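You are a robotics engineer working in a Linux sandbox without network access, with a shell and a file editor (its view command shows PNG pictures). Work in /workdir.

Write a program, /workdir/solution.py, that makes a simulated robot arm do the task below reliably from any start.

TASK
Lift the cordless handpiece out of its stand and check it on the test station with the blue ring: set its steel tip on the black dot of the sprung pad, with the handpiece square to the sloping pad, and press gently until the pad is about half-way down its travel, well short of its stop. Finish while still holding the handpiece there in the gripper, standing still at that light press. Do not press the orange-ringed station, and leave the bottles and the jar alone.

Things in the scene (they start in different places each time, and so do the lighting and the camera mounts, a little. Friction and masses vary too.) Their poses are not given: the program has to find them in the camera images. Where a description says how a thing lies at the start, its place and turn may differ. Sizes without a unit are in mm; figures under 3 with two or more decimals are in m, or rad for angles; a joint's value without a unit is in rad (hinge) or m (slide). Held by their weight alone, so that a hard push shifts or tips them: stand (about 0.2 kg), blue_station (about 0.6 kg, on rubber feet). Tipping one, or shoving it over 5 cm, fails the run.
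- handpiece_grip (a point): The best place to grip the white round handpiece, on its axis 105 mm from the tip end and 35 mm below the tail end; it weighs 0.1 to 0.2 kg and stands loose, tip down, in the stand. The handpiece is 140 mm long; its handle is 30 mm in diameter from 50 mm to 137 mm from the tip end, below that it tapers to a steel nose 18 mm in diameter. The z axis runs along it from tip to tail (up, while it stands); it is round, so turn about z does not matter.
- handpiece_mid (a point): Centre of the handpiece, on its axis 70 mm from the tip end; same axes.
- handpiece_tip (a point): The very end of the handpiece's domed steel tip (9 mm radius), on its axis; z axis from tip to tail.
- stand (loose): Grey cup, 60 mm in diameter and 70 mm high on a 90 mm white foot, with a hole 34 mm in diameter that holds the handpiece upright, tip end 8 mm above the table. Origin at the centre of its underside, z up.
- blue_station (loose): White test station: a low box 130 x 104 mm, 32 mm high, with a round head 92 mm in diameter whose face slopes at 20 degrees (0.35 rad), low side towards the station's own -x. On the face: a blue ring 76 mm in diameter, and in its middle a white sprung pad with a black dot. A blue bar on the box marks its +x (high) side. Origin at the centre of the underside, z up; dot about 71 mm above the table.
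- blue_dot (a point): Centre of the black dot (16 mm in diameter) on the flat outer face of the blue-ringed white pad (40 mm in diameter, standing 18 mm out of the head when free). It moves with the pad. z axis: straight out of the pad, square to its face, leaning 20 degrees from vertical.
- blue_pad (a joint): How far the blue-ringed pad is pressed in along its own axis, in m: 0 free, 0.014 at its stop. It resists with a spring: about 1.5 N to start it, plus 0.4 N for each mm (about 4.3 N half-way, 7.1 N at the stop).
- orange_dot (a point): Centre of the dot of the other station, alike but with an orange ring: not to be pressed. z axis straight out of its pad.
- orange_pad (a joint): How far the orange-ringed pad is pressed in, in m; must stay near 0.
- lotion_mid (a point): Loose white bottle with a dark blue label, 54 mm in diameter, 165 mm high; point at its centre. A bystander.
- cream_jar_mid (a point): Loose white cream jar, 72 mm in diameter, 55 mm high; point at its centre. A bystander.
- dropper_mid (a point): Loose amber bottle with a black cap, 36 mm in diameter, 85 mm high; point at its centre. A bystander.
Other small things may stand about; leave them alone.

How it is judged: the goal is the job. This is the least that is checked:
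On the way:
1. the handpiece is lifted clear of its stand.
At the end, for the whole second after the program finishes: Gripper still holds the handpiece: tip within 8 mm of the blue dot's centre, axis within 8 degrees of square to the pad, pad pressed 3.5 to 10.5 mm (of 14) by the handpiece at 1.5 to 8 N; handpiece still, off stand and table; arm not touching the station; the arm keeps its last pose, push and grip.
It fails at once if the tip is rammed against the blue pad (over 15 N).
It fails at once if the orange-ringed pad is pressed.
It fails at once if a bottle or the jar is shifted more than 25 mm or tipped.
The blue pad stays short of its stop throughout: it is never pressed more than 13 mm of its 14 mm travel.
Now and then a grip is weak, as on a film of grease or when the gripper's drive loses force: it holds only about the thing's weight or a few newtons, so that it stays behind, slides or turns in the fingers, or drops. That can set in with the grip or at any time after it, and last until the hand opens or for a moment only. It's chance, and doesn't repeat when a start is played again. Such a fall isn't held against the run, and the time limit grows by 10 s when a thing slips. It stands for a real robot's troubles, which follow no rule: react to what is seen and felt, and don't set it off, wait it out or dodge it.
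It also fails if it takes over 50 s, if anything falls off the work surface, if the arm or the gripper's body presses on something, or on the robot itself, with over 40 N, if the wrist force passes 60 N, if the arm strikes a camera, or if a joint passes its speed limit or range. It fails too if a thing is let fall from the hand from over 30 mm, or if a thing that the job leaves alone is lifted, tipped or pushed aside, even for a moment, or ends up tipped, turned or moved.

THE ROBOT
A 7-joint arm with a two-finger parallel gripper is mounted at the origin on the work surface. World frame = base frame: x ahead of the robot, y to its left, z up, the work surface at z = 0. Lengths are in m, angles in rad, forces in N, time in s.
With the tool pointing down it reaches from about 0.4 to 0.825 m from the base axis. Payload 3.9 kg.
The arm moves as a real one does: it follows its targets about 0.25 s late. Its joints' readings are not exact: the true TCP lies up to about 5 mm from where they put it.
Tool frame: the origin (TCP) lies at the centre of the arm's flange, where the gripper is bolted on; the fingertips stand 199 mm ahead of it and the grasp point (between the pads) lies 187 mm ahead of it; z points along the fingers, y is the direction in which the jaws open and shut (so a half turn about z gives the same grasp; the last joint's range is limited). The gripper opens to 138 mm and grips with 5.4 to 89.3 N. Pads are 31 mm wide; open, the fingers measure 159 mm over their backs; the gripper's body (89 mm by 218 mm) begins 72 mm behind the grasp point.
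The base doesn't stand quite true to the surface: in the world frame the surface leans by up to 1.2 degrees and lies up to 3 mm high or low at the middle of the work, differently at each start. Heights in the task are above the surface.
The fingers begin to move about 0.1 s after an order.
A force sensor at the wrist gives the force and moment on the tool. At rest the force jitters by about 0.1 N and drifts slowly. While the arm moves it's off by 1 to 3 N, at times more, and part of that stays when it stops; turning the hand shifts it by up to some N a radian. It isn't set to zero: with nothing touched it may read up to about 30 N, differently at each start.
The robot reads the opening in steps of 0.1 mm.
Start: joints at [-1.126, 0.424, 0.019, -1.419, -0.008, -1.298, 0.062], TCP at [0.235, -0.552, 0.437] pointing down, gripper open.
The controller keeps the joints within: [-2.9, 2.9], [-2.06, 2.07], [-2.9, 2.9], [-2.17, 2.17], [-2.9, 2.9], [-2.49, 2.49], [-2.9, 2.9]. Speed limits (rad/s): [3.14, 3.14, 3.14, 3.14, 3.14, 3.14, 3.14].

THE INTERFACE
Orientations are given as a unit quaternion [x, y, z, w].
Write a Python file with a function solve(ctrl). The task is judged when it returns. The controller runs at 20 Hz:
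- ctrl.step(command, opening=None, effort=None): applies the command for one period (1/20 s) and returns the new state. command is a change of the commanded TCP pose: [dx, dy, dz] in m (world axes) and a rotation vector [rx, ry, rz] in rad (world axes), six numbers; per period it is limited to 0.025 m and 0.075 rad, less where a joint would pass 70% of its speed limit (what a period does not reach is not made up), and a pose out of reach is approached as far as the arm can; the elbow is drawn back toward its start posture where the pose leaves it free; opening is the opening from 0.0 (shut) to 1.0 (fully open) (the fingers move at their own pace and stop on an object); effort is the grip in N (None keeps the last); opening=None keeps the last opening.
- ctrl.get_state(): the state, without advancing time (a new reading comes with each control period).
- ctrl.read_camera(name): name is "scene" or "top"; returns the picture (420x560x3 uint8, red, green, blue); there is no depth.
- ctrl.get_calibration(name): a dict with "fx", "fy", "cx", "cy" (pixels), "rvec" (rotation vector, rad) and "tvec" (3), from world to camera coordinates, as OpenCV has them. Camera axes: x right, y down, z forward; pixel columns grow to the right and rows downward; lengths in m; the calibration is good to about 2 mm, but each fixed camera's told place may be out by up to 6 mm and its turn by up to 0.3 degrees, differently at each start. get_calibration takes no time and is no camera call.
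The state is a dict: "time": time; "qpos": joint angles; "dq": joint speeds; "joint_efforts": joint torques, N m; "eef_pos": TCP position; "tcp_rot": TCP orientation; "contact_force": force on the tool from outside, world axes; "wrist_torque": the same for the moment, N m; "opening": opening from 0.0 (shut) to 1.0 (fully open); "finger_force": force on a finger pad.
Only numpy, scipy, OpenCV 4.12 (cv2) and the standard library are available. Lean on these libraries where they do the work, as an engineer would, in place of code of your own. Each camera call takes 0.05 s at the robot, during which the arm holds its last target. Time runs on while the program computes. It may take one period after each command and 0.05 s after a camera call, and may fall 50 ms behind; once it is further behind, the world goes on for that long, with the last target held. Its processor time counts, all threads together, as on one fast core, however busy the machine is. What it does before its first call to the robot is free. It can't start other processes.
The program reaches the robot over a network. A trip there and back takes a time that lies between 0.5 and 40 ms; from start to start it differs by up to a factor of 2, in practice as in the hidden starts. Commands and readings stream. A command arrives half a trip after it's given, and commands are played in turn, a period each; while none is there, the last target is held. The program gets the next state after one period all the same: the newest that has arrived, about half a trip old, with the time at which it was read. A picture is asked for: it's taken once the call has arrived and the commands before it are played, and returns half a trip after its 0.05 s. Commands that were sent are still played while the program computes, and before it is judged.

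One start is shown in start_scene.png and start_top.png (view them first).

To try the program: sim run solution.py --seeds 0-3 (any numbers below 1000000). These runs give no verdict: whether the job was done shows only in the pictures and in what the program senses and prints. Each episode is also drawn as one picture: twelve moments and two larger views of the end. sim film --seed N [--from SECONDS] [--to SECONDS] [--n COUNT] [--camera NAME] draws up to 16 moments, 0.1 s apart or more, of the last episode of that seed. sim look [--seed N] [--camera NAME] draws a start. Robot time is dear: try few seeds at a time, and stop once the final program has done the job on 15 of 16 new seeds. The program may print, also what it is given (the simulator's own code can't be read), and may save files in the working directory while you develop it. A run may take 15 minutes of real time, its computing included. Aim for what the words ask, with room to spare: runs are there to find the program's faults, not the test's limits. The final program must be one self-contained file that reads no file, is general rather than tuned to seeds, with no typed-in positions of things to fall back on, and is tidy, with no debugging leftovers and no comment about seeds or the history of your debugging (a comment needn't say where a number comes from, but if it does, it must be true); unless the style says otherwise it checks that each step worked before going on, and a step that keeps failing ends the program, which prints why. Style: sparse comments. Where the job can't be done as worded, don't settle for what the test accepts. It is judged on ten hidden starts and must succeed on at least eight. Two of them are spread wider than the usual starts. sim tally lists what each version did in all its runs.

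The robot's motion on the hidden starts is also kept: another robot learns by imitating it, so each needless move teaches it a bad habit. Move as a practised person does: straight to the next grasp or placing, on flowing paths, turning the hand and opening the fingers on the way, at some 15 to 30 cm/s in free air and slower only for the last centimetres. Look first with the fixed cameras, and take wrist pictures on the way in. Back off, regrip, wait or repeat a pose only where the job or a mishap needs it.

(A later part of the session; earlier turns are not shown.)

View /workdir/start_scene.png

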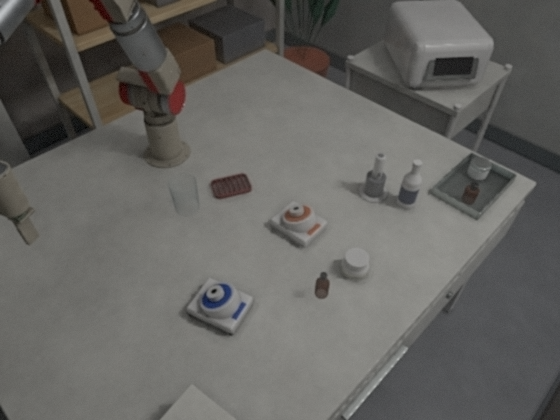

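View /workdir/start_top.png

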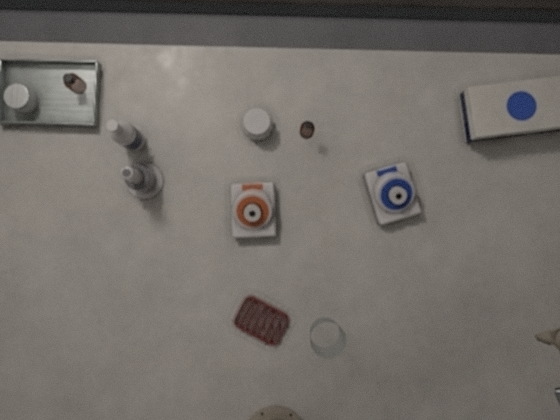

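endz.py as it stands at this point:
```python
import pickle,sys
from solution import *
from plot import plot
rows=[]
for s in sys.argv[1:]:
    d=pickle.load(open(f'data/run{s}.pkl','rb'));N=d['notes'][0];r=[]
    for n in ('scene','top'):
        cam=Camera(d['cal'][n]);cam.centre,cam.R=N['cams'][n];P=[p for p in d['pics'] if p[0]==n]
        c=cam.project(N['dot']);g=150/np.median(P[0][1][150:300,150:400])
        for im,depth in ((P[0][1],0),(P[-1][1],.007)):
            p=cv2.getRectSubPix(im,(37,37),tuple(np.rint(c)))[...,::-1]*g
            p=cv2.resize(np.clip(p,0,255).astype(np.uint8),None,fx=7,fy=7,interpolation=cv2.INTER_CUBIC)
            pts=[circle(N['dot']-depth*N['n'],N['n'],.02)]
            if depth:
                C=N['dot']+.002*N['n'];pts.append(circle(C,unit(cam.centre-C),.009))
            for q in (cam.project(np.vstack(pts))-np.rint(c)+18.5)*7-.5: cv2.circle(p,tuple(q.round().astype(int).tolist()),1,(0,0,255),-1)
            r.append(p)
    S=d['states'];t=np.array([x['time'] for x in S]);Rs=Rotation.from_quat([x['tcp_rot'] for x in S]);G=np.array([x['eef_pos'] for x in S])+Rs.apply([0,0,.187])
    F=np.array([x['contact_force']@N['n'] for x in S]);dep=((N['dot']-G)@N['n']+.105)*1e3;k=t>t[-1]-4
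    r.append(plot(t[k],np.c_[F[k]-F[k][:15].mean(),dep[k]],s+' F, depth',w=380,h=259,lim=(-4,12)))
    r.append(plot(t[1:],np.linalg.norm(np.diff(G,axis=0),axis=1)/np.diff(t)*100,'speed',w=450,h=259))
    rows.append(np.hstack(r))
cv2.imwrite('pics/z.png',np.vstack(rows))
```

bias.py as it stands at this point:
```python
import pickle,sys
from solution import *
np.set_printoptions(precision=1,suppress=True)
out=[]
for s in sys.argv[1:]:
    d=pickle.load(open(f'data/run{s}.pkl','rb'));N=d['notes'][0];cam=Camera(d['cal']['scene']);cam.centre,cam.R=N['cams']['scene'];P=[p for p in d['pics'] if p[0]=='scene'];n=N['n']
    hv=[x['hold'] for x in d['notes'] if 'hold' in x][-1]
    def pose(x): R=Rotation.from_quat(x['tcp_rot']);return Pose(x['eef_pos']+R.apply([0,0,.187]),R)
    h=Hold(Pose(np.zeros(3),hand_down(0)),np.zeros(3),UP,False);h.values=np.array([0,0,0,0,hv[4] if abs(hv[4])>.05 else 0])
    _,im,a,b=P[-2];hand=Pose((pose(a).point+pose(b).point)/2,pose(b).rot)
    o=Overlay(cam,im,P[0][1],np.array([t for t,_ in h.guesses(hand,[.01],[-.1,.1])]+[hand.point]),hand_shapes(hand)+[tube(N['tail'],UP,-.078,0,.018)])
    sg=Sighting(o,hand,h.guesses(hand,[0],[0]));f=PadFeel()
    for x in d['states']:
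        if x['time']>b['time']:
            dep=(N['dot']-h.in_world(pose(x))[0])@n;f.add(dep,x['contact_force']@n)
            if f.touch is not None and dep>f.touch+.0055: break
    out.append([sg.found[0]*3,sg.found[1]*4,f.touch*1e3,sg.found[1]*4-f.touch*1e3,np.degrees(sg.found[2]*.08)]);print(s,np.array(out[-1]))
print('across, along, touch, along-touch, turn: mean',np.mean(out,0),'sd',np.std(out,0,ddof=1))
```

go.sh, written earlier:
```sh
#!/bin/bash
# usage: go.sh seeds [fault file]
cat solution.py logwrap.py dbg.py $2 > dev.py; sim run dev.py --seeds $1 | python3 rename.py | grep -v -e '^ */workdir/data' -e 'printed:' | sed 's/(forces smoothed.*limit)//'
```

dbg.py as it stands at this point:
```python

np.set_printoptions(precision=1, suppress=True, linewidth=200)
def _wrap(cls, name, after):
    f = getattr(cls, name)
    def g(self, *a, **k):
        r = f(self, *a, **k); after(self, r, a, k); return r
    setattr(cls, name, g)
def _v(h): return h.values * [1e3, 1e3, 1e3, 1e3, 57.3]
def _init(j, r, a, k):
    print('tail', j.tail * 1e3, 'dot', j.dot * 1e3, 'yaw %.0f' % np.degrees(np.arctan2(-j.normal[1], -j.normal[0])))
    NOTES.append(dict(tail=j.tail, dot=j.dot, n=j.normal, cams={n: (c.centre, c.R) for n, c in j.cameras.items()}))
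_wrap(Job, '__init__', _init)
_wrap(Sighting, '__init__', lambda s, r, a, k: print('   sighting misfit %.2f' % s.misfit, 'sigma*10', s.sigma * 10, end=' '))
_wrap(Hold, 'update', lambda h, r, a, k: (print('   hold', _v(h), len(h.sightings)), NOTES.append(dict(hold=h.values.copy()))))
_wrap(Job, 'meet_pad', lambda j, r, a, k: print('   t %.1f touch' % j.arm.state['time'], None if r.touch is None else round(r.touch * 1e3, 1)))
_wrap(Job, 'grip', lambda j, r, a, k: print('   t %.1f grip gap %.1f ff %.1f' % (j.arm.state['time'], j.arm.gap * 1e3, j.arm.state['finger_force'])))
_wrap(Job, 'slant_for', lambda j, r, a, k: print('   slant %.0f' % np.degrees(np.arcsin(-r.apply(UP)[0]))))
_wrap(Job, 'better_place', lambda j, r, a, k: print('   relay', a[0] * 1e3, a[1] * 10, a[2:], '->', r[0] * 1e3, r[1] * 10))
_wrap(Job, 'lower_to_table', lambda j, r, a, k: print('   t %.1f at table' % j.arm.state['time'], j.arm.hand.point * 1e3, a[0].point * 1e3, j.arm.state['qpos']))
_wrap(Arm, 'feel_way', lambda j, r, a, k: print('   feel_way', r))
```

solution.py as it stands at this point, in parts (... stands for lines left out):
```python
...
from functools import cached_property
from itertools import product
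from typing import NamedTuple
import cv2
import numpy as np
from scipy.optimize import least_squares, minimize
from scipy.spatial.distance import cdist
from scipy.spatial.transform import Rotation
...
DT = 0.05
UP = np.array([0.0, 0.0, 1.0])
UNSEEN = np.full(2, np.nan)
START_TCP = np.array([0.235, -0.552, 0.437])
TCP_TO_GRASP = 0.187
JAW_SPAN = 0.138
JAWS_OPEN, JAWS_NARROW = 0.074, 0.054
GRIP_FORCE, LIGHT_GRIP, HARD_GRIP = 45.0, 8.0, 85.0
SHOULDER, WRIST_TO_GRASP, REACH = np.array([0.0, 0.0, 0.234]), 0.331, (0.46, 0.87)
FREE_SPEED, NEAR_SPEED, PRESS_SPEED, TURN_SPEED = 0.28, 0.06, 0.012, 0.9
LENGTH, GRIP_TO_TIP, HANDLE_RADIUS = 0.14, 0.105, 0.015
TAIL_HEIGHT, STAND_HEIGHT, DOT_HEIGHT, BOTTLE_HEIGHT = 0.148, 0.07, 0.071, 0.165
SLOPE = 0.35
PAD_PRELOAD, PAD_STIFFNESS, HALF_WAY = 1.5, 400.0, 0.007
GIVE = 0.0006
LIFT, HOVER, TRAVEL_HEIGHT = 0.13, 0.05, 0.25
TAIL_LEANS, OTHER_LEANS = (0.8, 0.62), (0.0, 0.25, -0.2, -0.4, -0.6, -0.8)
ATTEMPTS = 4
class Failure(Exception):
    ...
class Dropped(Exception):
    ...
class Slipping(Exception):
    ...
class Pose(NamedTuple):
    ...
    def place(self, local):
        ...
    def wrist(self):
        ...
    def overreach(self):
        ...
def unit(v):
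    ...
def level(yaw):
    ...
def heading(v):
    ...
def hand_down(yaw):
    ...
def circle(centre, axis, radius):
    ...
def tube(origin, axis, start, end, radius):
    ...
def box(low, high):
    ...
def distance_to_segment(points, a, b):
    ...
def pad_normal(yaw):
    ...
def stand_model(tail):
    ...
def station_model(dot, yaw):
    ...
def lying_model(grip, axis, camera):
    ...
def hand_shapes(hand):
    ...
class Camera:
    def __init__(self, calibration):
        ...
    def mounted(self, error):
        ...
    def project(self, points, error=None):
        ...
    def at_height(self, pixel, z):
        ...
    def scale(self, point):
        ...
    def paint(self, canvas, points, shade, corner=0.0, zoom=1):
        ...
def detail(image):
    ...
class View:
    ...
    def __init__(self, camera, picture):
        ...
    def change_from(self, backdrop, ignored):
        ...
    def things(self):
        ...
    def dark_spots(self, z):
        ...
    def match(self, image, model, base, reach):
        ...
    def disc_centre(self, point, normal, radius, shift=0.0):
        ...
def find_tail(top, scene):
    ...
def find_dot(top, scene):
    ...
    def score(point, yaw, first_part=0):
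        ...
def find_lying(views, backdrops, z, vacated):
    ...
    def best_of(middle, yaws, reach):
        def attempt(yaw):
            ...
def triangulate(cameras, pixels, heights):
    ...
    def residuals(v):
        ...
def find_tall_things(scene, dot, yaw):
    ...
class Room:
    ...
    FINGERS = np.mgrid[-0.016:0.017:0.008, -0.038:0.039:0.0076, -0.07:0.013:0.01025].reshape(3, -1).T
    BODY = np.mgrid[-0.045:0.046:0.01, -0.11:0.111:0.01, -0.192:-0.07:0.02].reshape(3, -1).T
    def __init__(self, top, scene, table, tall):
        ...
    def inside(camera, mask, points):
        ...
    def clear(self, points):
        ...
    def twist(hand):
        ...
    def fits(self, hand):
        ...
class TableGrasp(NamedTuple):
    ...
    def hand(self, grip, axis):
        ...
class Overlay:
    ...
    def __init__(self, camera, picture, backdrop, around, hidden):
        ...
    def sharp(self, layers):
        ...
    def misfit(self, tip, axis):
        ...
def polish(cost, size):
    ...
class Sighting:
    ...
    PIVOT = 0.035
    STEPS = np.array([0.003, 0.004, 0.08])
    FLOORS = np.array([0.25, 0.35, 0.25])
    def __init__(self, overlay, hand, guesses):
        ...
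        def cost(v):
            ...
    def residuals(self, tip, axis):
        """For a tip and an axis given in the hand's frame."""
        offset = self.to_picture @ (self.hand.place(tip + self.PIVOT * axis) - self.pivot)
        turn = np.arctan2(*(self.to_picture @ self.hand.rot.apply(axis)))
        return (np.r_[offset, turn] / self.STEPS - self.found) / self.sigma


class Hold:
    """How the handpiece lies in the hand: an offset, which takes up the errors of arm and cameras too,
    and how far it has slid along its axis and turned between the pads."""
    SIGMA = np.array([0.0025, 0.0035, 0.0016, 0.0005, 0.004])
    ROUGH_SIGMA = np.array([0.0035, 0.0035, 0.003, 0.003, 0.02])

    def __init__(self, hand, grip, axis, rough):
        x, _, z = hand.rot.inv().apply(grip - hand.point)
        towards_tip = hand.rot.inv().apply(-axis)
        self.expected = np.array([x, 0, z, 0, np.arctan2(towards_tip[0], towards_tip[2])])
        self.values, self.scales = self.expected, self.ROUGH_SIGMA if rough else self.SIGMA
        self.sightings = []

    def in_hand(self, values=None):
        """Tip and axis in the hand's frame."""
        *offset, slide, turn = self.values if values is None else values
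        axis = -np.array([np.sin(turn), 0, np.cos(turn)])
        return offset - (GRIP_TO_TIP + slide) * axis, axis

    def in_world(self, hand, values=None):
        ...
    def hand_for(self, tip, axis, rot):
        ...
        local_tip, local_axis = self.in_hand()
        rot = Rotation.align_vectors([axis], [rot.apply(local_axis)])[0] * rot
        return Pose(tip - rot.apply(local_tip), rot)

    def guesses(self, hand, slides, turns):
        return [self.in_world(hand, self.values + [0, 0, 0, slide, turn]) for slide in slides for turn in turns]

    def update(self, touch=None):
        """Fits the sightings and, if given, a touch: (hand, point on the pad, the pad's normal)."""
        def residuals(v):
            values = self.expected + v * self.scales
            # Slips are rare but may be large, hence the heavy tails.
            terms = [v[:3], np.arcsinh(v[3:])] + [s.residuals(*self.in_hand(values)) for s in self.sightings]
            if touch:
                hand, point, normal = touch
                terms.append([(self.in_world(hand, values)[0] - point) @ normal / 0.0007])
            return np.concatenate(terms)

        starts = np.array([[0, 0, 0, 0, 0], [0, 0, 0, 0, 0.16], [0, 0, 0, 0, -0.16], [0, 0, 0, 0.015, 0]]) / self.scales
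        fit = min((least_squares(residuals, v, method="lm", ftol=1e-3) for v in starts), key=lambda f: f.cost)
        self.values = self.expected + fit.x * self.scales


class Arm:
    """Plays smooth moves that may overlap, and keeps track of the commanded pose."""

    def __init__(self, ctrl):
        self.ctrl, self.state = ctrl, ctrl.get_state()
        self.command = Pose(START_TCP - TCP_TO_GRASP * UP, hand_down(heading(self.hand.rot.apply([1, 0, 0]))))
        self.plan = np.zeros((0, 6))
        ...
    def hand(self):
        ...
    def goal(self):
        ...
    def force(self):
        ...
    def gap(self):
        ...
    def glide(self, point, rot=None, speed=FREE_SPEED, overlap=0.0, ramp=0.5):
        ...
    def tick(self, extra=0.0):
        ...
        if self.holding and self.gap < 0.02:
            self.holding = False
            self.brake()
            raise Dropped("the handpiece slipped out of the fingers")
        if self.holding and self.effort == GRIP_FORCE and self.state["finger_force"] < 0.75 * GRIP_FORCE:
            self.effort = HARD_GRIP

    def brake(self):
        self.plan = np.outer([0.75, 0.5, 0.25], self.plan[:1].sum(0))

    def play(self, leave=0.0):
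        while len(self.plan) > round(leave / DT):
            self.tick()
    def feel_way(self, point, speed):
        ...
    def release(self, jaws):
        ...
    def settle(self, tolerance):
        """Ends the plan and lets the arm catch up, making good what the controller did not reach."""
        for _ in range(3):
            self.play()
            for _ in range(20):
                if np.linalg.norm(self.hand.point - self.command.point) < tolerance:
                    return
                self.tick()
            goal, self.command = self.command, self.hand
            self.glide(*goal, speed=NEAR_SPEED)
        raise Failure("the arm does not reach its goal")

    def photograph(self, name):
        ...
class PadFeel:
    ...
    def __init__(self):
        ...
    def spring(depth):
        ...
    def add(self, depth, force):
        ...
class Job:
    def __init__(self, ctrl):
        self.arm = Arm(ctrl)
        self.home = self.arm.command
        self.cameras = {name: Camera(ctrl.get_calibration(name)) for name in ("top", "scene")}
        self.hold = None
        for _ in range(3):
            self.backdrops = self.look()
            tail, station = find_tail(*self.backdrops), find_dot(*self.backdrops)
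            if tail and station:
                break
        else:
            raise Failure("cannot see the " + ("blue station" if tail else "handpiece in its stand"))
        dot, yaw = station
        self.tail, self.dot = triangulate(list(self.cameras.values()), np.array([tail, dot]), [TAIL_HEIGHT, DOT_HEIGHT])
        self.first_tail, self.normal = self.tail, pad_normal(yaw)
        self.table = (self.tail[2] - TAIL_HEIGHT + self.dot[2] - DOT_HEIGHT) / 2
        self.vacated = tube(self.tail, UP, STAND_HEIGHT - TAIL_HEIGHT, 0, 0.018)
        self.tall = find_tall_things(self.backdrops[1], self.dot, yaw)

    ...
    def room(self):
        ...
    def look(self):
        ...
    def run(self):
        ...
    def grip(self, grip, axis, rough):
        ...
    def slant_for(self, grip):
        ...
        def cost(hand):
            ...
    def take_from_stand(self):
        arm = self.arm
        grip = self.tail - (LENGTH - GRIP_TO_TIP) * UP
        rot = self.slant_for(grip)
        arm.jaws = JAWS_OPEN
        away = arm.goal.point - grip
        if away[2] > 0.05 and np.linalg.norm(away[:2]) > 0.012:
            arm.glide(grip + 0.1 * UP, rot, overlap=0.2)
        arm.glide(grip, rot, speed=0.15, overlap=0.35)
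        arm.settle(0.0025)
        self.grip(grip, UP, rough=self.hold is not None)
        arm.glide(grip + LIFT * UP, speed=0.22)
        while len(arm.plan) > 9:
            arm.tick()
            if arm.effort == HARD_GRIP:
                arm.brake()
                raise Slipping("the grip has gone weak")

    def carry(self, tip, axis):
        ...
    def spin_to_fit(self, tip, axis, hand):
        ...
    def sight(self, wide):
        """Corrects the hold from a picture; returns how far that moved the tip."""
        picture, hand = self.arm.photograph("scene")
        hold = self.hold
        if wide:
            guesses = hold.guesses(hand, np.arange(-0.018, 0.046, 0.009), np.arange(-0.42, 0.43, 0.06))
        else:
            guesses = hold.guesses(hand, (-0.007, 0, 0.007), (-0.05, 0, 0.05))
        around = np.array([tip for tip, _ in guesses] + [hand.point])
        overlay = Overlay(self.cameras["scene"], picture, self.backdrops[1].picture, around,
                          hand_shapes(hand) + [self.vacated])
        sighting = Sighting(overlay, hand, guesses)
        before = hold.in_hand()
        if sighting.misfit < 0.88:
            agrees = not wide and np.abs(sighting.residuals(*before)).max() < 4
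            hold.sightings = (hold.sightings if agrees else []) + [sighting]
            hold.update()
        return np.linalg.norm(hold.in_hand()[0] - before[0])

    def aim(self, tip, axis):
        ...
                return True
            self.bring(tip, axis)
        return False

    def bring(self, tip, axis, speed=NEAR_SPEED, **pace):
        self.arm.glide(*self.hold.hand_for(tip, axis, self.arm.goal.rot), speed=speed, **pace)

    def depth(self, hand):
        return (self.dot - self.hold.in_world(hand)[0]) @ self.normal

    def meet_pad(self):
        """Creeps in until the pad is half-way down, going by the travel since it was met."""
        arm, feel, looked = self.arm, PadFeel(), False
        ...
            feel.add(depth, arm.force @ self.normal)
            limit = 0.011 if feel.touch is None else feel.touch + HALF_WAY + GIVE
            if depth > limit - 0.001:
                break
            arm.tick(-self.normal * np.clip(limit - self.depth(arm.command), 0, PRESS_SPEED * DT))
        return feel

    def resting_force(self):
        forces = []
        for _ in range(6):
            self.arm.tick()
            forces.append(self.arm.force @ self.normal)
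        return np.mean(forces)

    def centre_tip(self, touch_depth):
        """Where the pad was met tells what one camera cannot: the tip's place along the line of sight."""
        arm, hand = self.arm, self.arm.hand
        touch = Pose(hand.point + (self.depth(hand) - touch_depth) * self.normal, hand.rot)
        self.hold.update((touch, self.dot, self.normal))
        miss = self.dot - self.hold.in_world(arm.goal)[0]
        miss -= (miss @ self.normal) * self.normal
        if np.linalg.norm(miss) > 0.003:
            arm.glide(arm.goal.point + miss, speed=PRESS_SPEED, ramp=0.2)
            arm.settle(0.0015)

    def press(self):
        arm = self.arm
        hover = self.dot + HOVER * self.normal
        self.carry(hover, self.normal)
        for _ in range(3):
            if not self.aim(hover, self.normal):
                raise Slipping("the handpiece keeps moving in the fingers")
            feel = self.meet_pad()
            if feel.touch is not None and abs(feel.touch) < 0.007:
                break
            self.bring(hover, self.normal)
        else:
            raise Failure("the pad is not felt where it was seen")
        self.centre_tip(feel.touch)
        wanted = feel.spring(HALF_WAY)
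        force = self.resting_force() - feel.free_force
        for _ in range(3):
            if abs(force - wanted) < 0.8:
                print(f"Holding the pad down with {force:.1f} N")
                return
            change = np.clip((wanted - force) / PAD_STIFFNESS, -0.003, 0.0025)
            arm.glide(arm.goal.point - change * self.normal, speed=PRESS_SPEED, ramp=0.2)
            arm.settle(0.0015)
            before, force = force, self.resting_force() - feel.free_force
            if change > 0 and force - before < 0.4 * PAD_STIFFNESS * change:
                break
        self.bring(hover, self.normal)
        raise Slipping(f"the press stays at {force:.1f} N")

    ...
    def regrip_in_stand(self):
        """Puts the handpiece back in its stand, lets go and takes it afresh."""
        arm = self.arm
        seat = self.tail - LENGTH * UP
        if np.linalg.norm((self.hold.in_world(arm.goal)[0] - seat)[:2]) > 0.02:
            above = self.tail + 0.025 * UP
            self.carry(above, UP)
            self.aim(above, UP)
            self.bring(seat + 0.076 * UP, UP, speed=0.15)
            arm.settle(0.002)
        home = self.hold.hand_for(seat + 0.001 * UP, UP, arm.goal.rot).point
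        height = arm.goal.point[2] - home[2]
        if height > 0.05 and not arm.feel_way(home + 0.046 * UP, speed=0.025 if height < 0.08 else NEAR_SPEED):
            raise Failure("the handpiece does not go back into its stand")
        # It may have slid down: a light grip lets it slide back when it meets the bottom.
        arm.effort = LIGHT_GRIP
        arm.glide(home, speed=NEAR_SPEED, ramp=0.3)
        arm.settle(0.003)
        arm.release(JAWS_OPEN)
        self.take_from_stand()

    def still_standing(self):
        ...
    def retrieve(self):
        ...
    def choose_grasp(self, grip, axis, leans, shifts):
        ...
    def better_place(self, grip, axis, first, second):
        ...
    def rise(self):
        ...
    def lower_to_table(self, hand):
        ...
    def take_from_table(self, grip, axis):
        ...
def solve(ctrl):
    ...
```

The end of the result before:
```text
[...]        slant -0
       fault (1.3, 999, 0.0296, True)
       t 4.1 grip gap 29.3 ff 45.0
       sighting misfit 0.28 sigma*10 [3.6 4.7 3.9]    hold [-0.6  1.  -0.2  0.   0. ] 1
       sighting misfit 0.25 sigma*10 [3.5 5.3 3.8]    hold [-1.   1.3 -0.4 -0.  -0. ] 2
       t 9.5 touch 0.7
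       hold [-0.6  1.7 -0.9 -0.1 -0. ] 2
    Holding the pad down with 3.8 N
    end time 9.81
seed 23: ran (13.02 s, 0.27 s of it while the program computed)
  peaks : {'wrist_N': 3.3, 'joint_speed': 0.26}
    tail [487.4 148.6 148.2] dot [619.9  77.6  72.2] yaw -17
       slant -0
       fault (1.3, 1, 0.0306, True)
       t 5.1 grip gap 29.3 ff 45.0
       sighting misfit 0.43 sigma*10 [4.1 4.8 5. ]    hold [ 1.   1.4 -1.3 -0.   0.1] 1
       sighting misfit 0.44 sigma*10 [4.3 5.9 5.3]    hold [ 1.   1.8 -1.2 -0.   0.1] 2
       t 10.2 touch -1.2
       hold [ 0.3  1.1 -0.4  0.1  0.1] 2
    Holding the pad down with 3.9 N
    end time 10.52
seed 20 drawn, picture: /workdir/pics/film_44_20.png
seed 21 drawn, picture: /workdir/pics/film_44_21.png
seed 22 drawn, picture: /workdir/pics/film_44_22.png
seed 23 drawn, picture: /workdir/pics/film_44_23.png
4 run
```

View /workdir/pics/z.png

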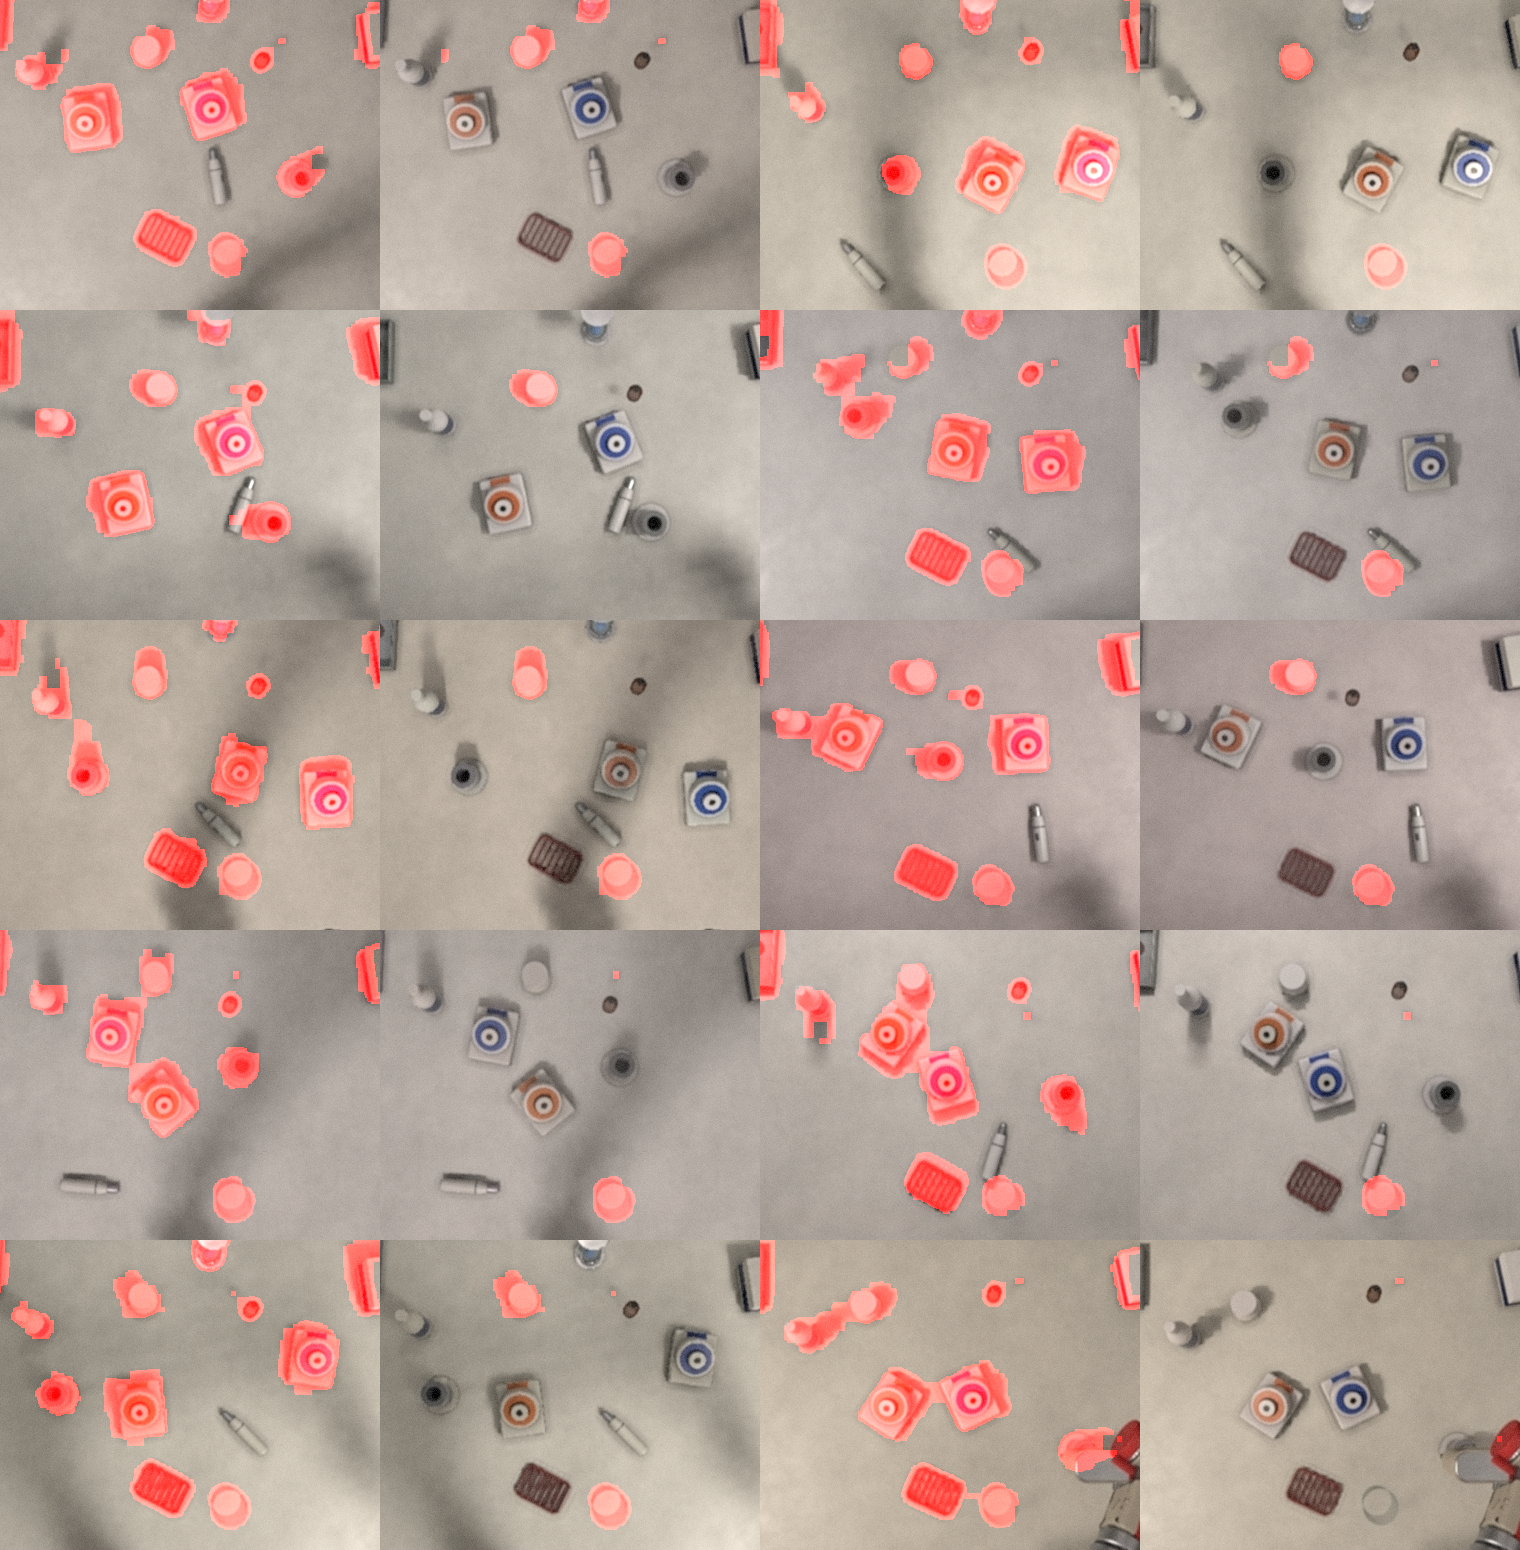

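```bash
cd /workdir; cat > f3.py <<'E'

# dev only: first grasp is secretly higher and slanted, as if the handpiece had slid and turned
_g0=Job.grip
def _grip(self,grip,axis,rough):
    if self.hold is not None: return _g0(self,grip,axis,rough)
    h=int(self.tail[0]*1e5); s,t=[(.028,0),(.012,.22),(0,-.2),(.02,-.1)][h%4]; print('   slide,turn',s*1e3,round(-t*57.3))
    self.arm.glide(grip+s*UP,Rotation.from_euler('y',-t)*self.arm.goal.rot); self.arm.settle(.002)
    _g0(self,grip,axis,rough)
    self.hold=Hold(Pose(grip,Rotation.from_euler('y',t)*self.arm.goal.rot),grip,UP,False)
Job.grip=_grip
E
./go.sh 24-27 f3.py; (cat f_base.py; echo 'FAULT=lambda h:(1.3,999,.02985+(h%2)*.00007,True)') > f2.py; ./go.sh 28-29 f2.py; python3 endz.py 20 24 25 26 27 28 29
```

View /workdir/pics/z.png

```text
seed 24: ran (15.37 s, 0.33 s of it while the program computed)
  peaks : {'wrist_N': 4.09, 'joint_speed': 0.36}
    tail [557.9 141.2 147.7] dot [477.8  37.6  69.9] yaw -23
       slant 6
       slide,turn 20.0 6
       t 6.1 grip gap 29.3 ff 44.8
       sighting misfit 0.23 sigma*10 [3.3 4.4 3.5]    hold [ 4.2 -6.6  0.6 14.   5.9] 1
       sighting misfit 0.26 sigma*10 [3.5 4.6 3.7]    hold [ 4.3 -7.2  0.5 16.6  5.8] 1
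       sighting misfit 0.21 sigma*10 [3.3 4.4 3.4]    hold [ 2.4 -3.1  0.6 14.1 10.8] 2
       t 12.6 touch -0.5
       hold [ 2.2 -3.5  0.6 14.6 10.5] 2
    Holding the pad down with 4.1 N
    end time 12.88
seed 25: ran (19.56 s, 0.38 s of it while the program computed)
  peaks : {'wrist_N': 3.47, 'joint_speed': 0.15}
    tail [ 366.5 -333.   148.9] dot [413.2 -96.4  70. ] yaw 17
       slant 14
       slide,turn 12.0 -13
       t 4.6 grip gap 29.2 ff 44.9
       sighting misfit 0.45 sigma*10 [4.3 5.2 4.9]    hold [-0.8  7.5  0.5  0.  14.3] 1
       sighting misfit 0.39 sigma*10 [4.5 4.6 6.6]    hold [-1.7  8.   0.2  0.  14.3] 2
       t 9.2 touch -8.3
       sighting misfit 0.45 sigma*10 [4.5 4.8 6.3]    hold [-1.1  8.4  0.5  0.  14.3] 1
       sighting misfit 0.38 sigma*10 [4.1 4.6 6. ]    hold [-2.   8.4  0.1 -0.  14.3] 2
       t 13.2 touch -8.4
       sighting misfit 0.50 sigma*10 [5.1 4.9 7. ]    hold [-1.2  8.9  0.5  0.  14.3] 1
       sighting misfit 0.36 sigma*10 [4.1 4.4 6.3]    hold [-1.6  8.8  0.3  0.  14.3] 2
       t 17.1 touch -8.0
    Stopped: the pad is not felt where it was seen
    end time 17.06
seed 26: ran (15.34 s, 0.24 s of it while the program computed)
  peaks : {'wrist_N': 3.39, 'joint_speed': 0.26}
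    tail [656.9  57.2 147.1] dot [ 555.9 -240.5   70.7] yaw -20
       slant -0
       slide,turn 0.0 11
       t 6.2 grip gap 29.2 ff 45.0
       sighting misfit 0.29 sigma*10 [3.3 4.5 3.5]    hold [ 2.5 -3.3  0.9  0.1  0.1] 1
       sighting misfit 0.25 sigma*10 [3.2 4.7 3.4]    hold [-0.5 -0.9 -0.4 -0.   7.5] 2
       t 12.5 touch 0.4
       hold [-0.4 -0.7 -0.7 -0.1  7.8] 2
    Holding the pad down with 4.6 N
    end time 12.84
seed 27: ran (15.22 s, 0.33 s of it while the program computed)
  peaks : {'wrist_N': 3.58, 'joint_speed': 0.29}
    tail [640.1 141.5 149.2] dot [571.2 -31.6  71.1] yaw -17
       slant -0
       slide,turn 28.0 0
       t 6.3 grip gap 29.3 ff 44.8
       sighting misfit 0.28 sigma*10 [3.4 4.7 3.4]    hold [ 0.6  0.5  0.5 24.8  0. ] 1
       sighting misfit 0.26 sigma*10 [3.4 4.4 3.4]    hold [ 0.7  0.3  0.5 25.7  0. ] 1
       sighting misfit 0.22 sigma*10 [3.2 4.5 3.3]    hold [ 0.7  0.1  0.5 25.7  0.1] 2
       t 12.5 touch -1.7
       hold [-0.5 -1.   0.4 27.2  0.1] 2
    Holding the pad down with 3.8 N
    end time 12.76
seed 24 drawn, picture: /workdir/pics/film_48_24.png
seed 25 drawn, picture: /workdir/pics/film_48_25.png
seed 26 drawn, picture: /workdir/pics/film_48_26.png
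seed 27 drawn, picture: /workdir/pics/film_48_27.png
4 run
seed 28: ran (13.32 s, 0.27 s of it while the program computed)
  peaks : {'wrist_N': 4.23, 'joint_speed': 0.26}
    tail [464.6 100.9 147.5] dot [ 632.6 -158.9   71.7] yaw 26
       slant -0
       fault (1.3, 999, 0.02985, True)
       t 4.9 grip gap 29.3 ff 45.0
       sighting misfit 0.47 sigma*10 [3.9 5.5 4.5]    hold [ 2.8 -1.  -1.   0.   0.3] 1
       sighting misfit 0.34 sigma*10 [3.6 5.3 4.2]    hold [ 2.5 -1.3 -1.1 -0.   0.2] 2
       t 10.5 touch -0.2
       hold [ 2.4 -1.4 -1.   0.   0.2] 2
    Holding the pad down with 4.0 N
    end time 10.82
seed 29: ran (23.8 s, 0.37 s of it while the program computed)
  peaks : {'wrist_N': 4.88, 'joint_speed': 0.18}
    tail [492.2 332.2 145.3] dot [587.9  62.4  71.5] yaw -9
       slant -0
       fault (1.3, 999, 0.029920000000000002, True)
       t 5.5 grip gap 29.5 ff 45.0
       sighting misfit 0.87 sigma*10 [10.1  9.1 13. ]    hold [-4.  10.2 -1.1 -0.  -0.1] 1
       sighting misfit 0.91 sigma*10 [26.1 28.7 38.5]    t 11.3 touch None
       sighting misfit 0.98 sigma*10 [48.1 63.3 63.3]    sighting misfit 0.95 sigma*10 [18.4 22.6 28.6]    t 16.3 touch None
       sighting misfit 0.97 sigma*10 [25.5 52.3 32. ]    sighting misfit 0.95 sigma*10 [19.8 26.1 28. ]    t 21.3 touch None
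    Stopped: the pad is not felt where it was seen
    end time 21.30
seed 28 drawn, picture: /workdir/pics/film_50_28.png
seed 29 drawn, picture: /workdir/pics/film_50_29.png
2 run
```

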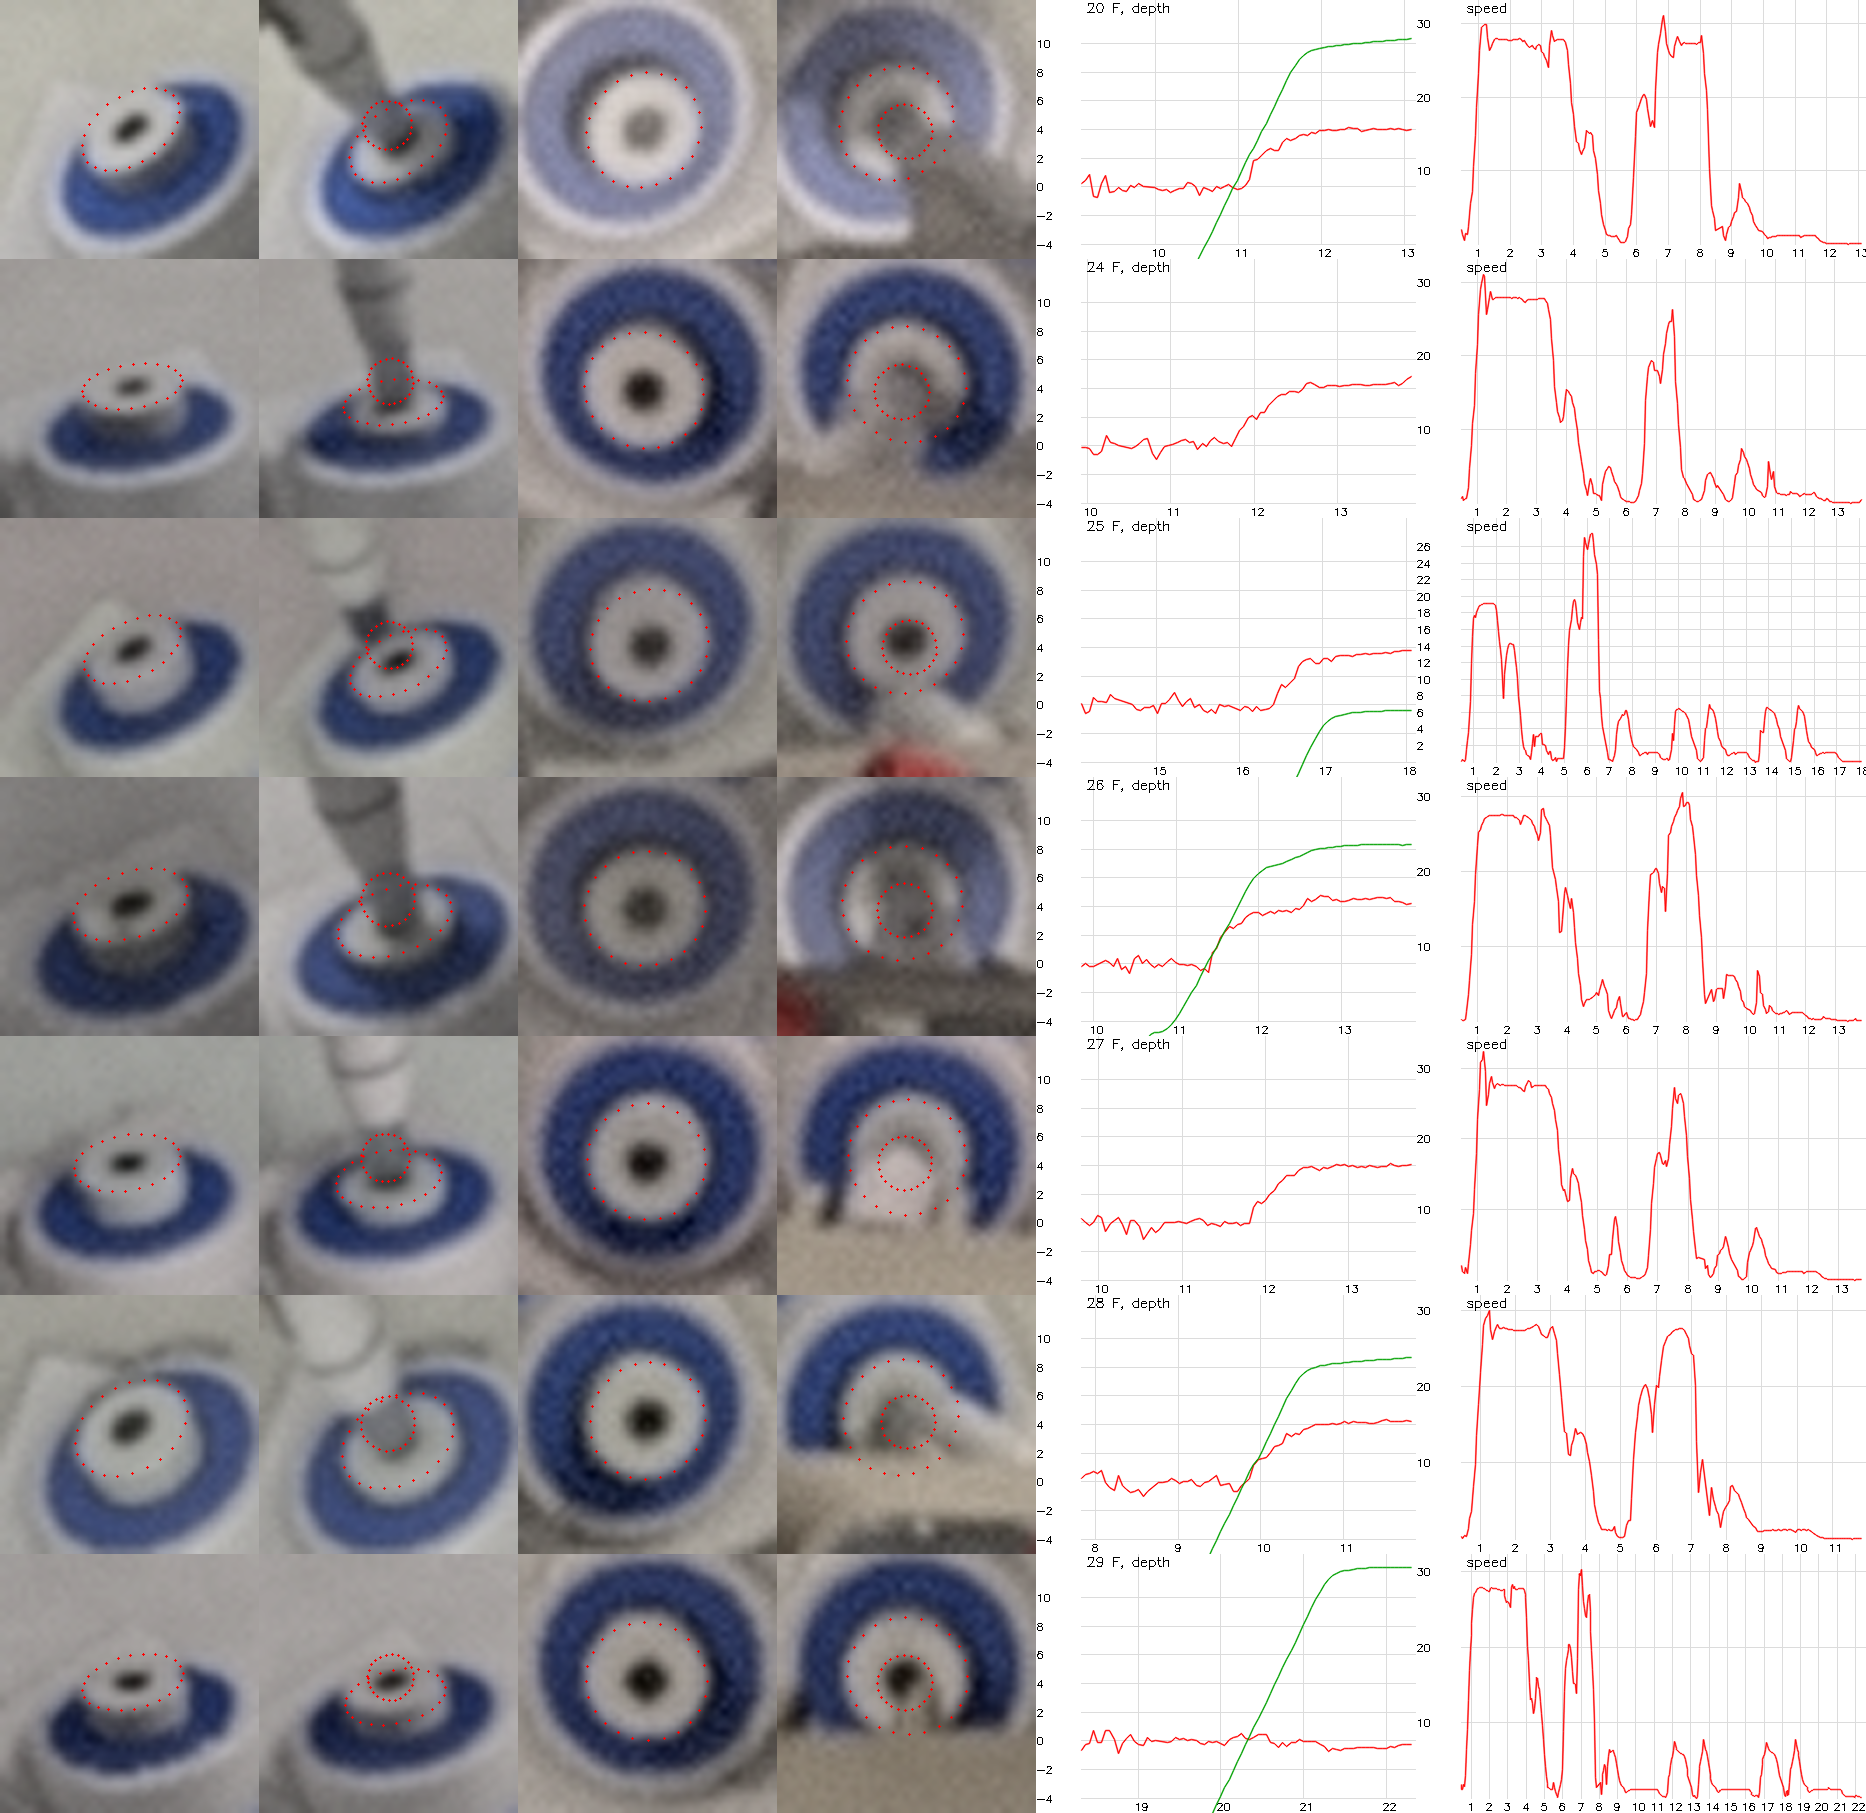

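```bash
cd /workdir; python3 bias.py 0 1 2 3 4 5 13 14 15 20 21 22 23 28 | tail -6; python3 - <<'E'
s=open('solution.py').read()
def rep(a,b,n=1):
    global s
    assert s.count(a)>=1,a
    s=s.replace(a,b,n)
def between(a,b,new):
    global s
    i=s.index(a);j=s.index(b,i);s=s[:i]+new+s[j:]
between('class Hold:','    def in_hand','''class Touch(NamedTuple):
    """The hand's pose when the tip met the pad."""
    hand: Pose
    dot: np.ndarray
    normal: np.ndarray

    def residuals(self, tip, _axis):
        return np.array([(self.hand.place(tip) - self.dot) @ self.normal / 0.0008])


class Hold:
    """How the handpiece lies in the hand: an offset, which takes up the errors of arm and cameras too,
    and how far it has slid along its axis and turned between the pads."""
    FIRM = np.array([0.0025, 0.0035, 0.0016, 0.0005, 0.005])
    ROUGH = np.array([0.0035, 0.0035, 0.003, 0.003, 0.04])
    SLIPPED = np.array([0.0025, 0.0035, 0.0016, 0.016, 0.15])

    def __init__(self, hand, grip, axis, rough):
        x, _, z = hand.rot.inv().apply(grip - hand.point)
        towards_tip = hand.rot.inv().apply(-axis)
        self.expected = np.array([x, 0, z, 0, np.arctan2(towards_tip[0], towards_tip[2])])
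        self.values, self.spread = self.expected, self.ROUGH if rough else self.FIRM
        self.clues = []

''')
between('    def update(self, touch','class Arm:','''    def fit(self, clues, spread, chance):
        """The likeliest values under one prior: minus the log evidence, the values, the worst residual."""
        def residuals(v):
            tip, axis = self.in_hand(self.expected + v * spread)
            return np.concatenate([v, *(clue.residuals(tip, axis) for clue in clues)])

        fit = least_squares(residuals, np.zeros(5), method="lm", ftol=1e-3)
        surprise = fit.cost + np.linalg.slogdet(fit.jac.T @ fit.jac)[1] / 2 - np.log(chance)
        return surprise, self.expected + fit.x * spread, np.abs(fit.fun[5:]).max()

    def learn(self, clue, slip_chance):
        """Takes in a sighting or a touch. Earlier clues are dropped if it contradicts them; tells if they stood."""
        priors = (self.spread, 1 - slip_chance), (np.maximum(self.spread, self.SLIPPED), slip_chance)
        for clues in (self.clues + [clue], [clue]):
            _, self.values, worst = min((self.fit(clues, *prior) for prior in priors), key=lambda fit: fit[0])
            if worst < 3:
                break
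        kept, self.clues = len(clues) > len(self.clues), clues
        return kept


''')
rep('''    def brake(self):''','''    @property
    def felt_weak(self):
        return self.effort == HARD_GRIP

    def brake(self):''')
rep('if arm.effort == HARD_GRIP:','if arm.felt_weak:')
rep('''            guesses = hold.guesses(hand, (-0.007, 0, 0.007), (-0.05, 0, 0.05))''','''            guesses = hold.guesses(hand, np.arange(-0.009, 0.028, 0.009), np.arange(-0.12, 0.13, 0.06))''')
between('''        before = hold.in_hand()
''','    def aim','''        before = hold.in_hand()[0]
        if sighting.misfit < 0.85:
            self.learn(sighting)
        return np.linalg.norm(hold.in_hand()[0] - before)

    def learn(self, clue):
        return self.hold.learn(clue, slip_chance=0.7 if self.arm.felt_weak else 0.15)

''')
between('    def depth(self, hand):','    def resting_force','''    def depth(self, hand, tip=None):
        """How far the tip is past the free pad's face."""
        return (self.dot - hand.place(self.hold.in_hand()[0] if tip is None else tip)) @ self.normal

    def meet_pad(self):
        """Goes in until the pad is half-way down by the travel since it was met.
        Returns the hand's pose at the touch and the force before it, or None."""
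        arm, feel, looked = self.arm, PadFeel(), False
        tip = self.hold.in_hand()[0]
        self.bring(self.dot + 0.016 * self.normal, self.normal, ramp=0.3)
        for _ in range(160):
            if not looked and feel.touch is None and self.depth(arm.hand) > -0.0145:
                self.sight(wide=False)
                height = max(-self.depth(arm.goal), 0.006)
                self.bring(self.dot + height * self.normal, self.normal, overlap=1.0, ramp=0.3)
                looked = True
            feel.add(self.depth(arm.hand, tip), arm.force @ self.normal)
            if feel.touch is None:
                to_go = 0.012 - self.depth(arm.hand)
            else:
                to_go = feel.touch + HALF_WAY + GIVE - self.depth(arm.hand, tip)
            if to_go < 0.001:
                break
            unsent = to_go - self.depth(arm.goal) + self.depth(arm.hand)
            creep = len(arm.plan) <= 3 or looked
            arm.tick(-self.normal * np.clip(unsent, 0, PRESS_SPEED * DT) * creep)
        if feel.touch is None:
            return None
        back = (self.depth(arm.hand, tip) - feel.touch) * self.normal
        return Pose(arm.hand.point + back, arm.hand.rot), feel.free_force

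''')
between('    def centre_tip(self','        for _ in range(3):\n            if abs(force','''    def centre_tip(self, touched):
        """The touch tells what one camera cannot: the tip's place along the line of sight.
        Mends a small miss; tells whether the handpiece then stands right."""
        arm = self.arm
        consistent = self.learn(Touch(touched, self.dot, self.normal))
        tip, axis = self.hold.in_world(arm.goal)
        miss = np.cross(self.normal, np.cross(self.dot - tip, self.normal))
        if not consistent or np.linalg.norm(miss) > 0.0065 or np.linalg.norm(axis - self.normal) > 0.07:
            return False
        if np.linalg.norm(miss) > 0.003:
            arm.glide(arm.goal.point + miss, speed=PRESS_SPEED, ramp=0.2)
            arm.settle(0.0015)
        return True

    def back_off(self):
        arm = self.arm
        arm.plan = arm.plan[:0]
        arm.glide(arm.goal.point + 0.025 * self.normal, speed=NEAR_SPEED, ramp=0.3)
        self.bring(self.dot + HOVER * self.normal, self.normal, overlap=0.3)

    def press(self):
        hover = self.dot + HOVER * self.normal
        self.carry(hover, self.normal)
        for _ in range(3):
            if not self.aim(hover, self.normal):
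                raise Slipping("the handpiece keeps moving in the fingers")
            met = self.meet_pad()
            if met and self.centre_tip(met[0]):
                return self.trim_press(met[1])
            self.back_off()
            if not met:
                raise Slipping("the tip did not meet the pad")
        raise Slipping("the tip does not stay on the dot")

    def trim_press(self, free_force):
        """Checks the press by its force, which does not rise if the handpiece gives way."""
        arm, wanted = self.arm, PadFeel.spring(HALF_WAY)
        force = self.resting_force() - free_force
''')
rep('self.resting_force() - feel.free_force','self.resting_force() - free_force')
rep('''        self.bring(hover, self.normal)
        raise Slipping(f"the press''','''        self.back_off()
        raise Slipping(f"the press''')
rep('''            self.carry(above, UP)
''','''            self.carry(above, UP)
            self.hold.clues = []
''')
open('solution.py','w').write(s)
d=open('dbg.py').read()
d=d.replace("_wrap(Hold, 'update', lambda h, r, a, k: (print('   hold', _v(h), len(h.sightings))","_wrap(Hold, 'learn', lambda h, r, a, k: (print('   hold', _v(h), len(h.clues), r)")
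d=d.replace("None if r.touch is None else round(r.touch * 1e3, 1))","None if r is None else round(j.depth(r[0]) * 1e3, 1), end=' ')")
open('dbg.py','w').write(d)
E
```

```text
20 [ 5.6  4.5  2.5  2.  -0.8]
21 [-4.6  0.6 -0.9  1.5 -3.1]
22 [ 2.1  1.   1.1 -0.1 -1.4]
23 [ 0.8 -0.7  0.  -0.7 -1.4]
28 [-2.4 -0.1  0.9 -1.  -1.1]
across, along, touch, along-touch, turn: mean [-0.3  1.2 -0.   1.2 -0.4] sd [2.6 2.4 1.7 2.  1.5]
```

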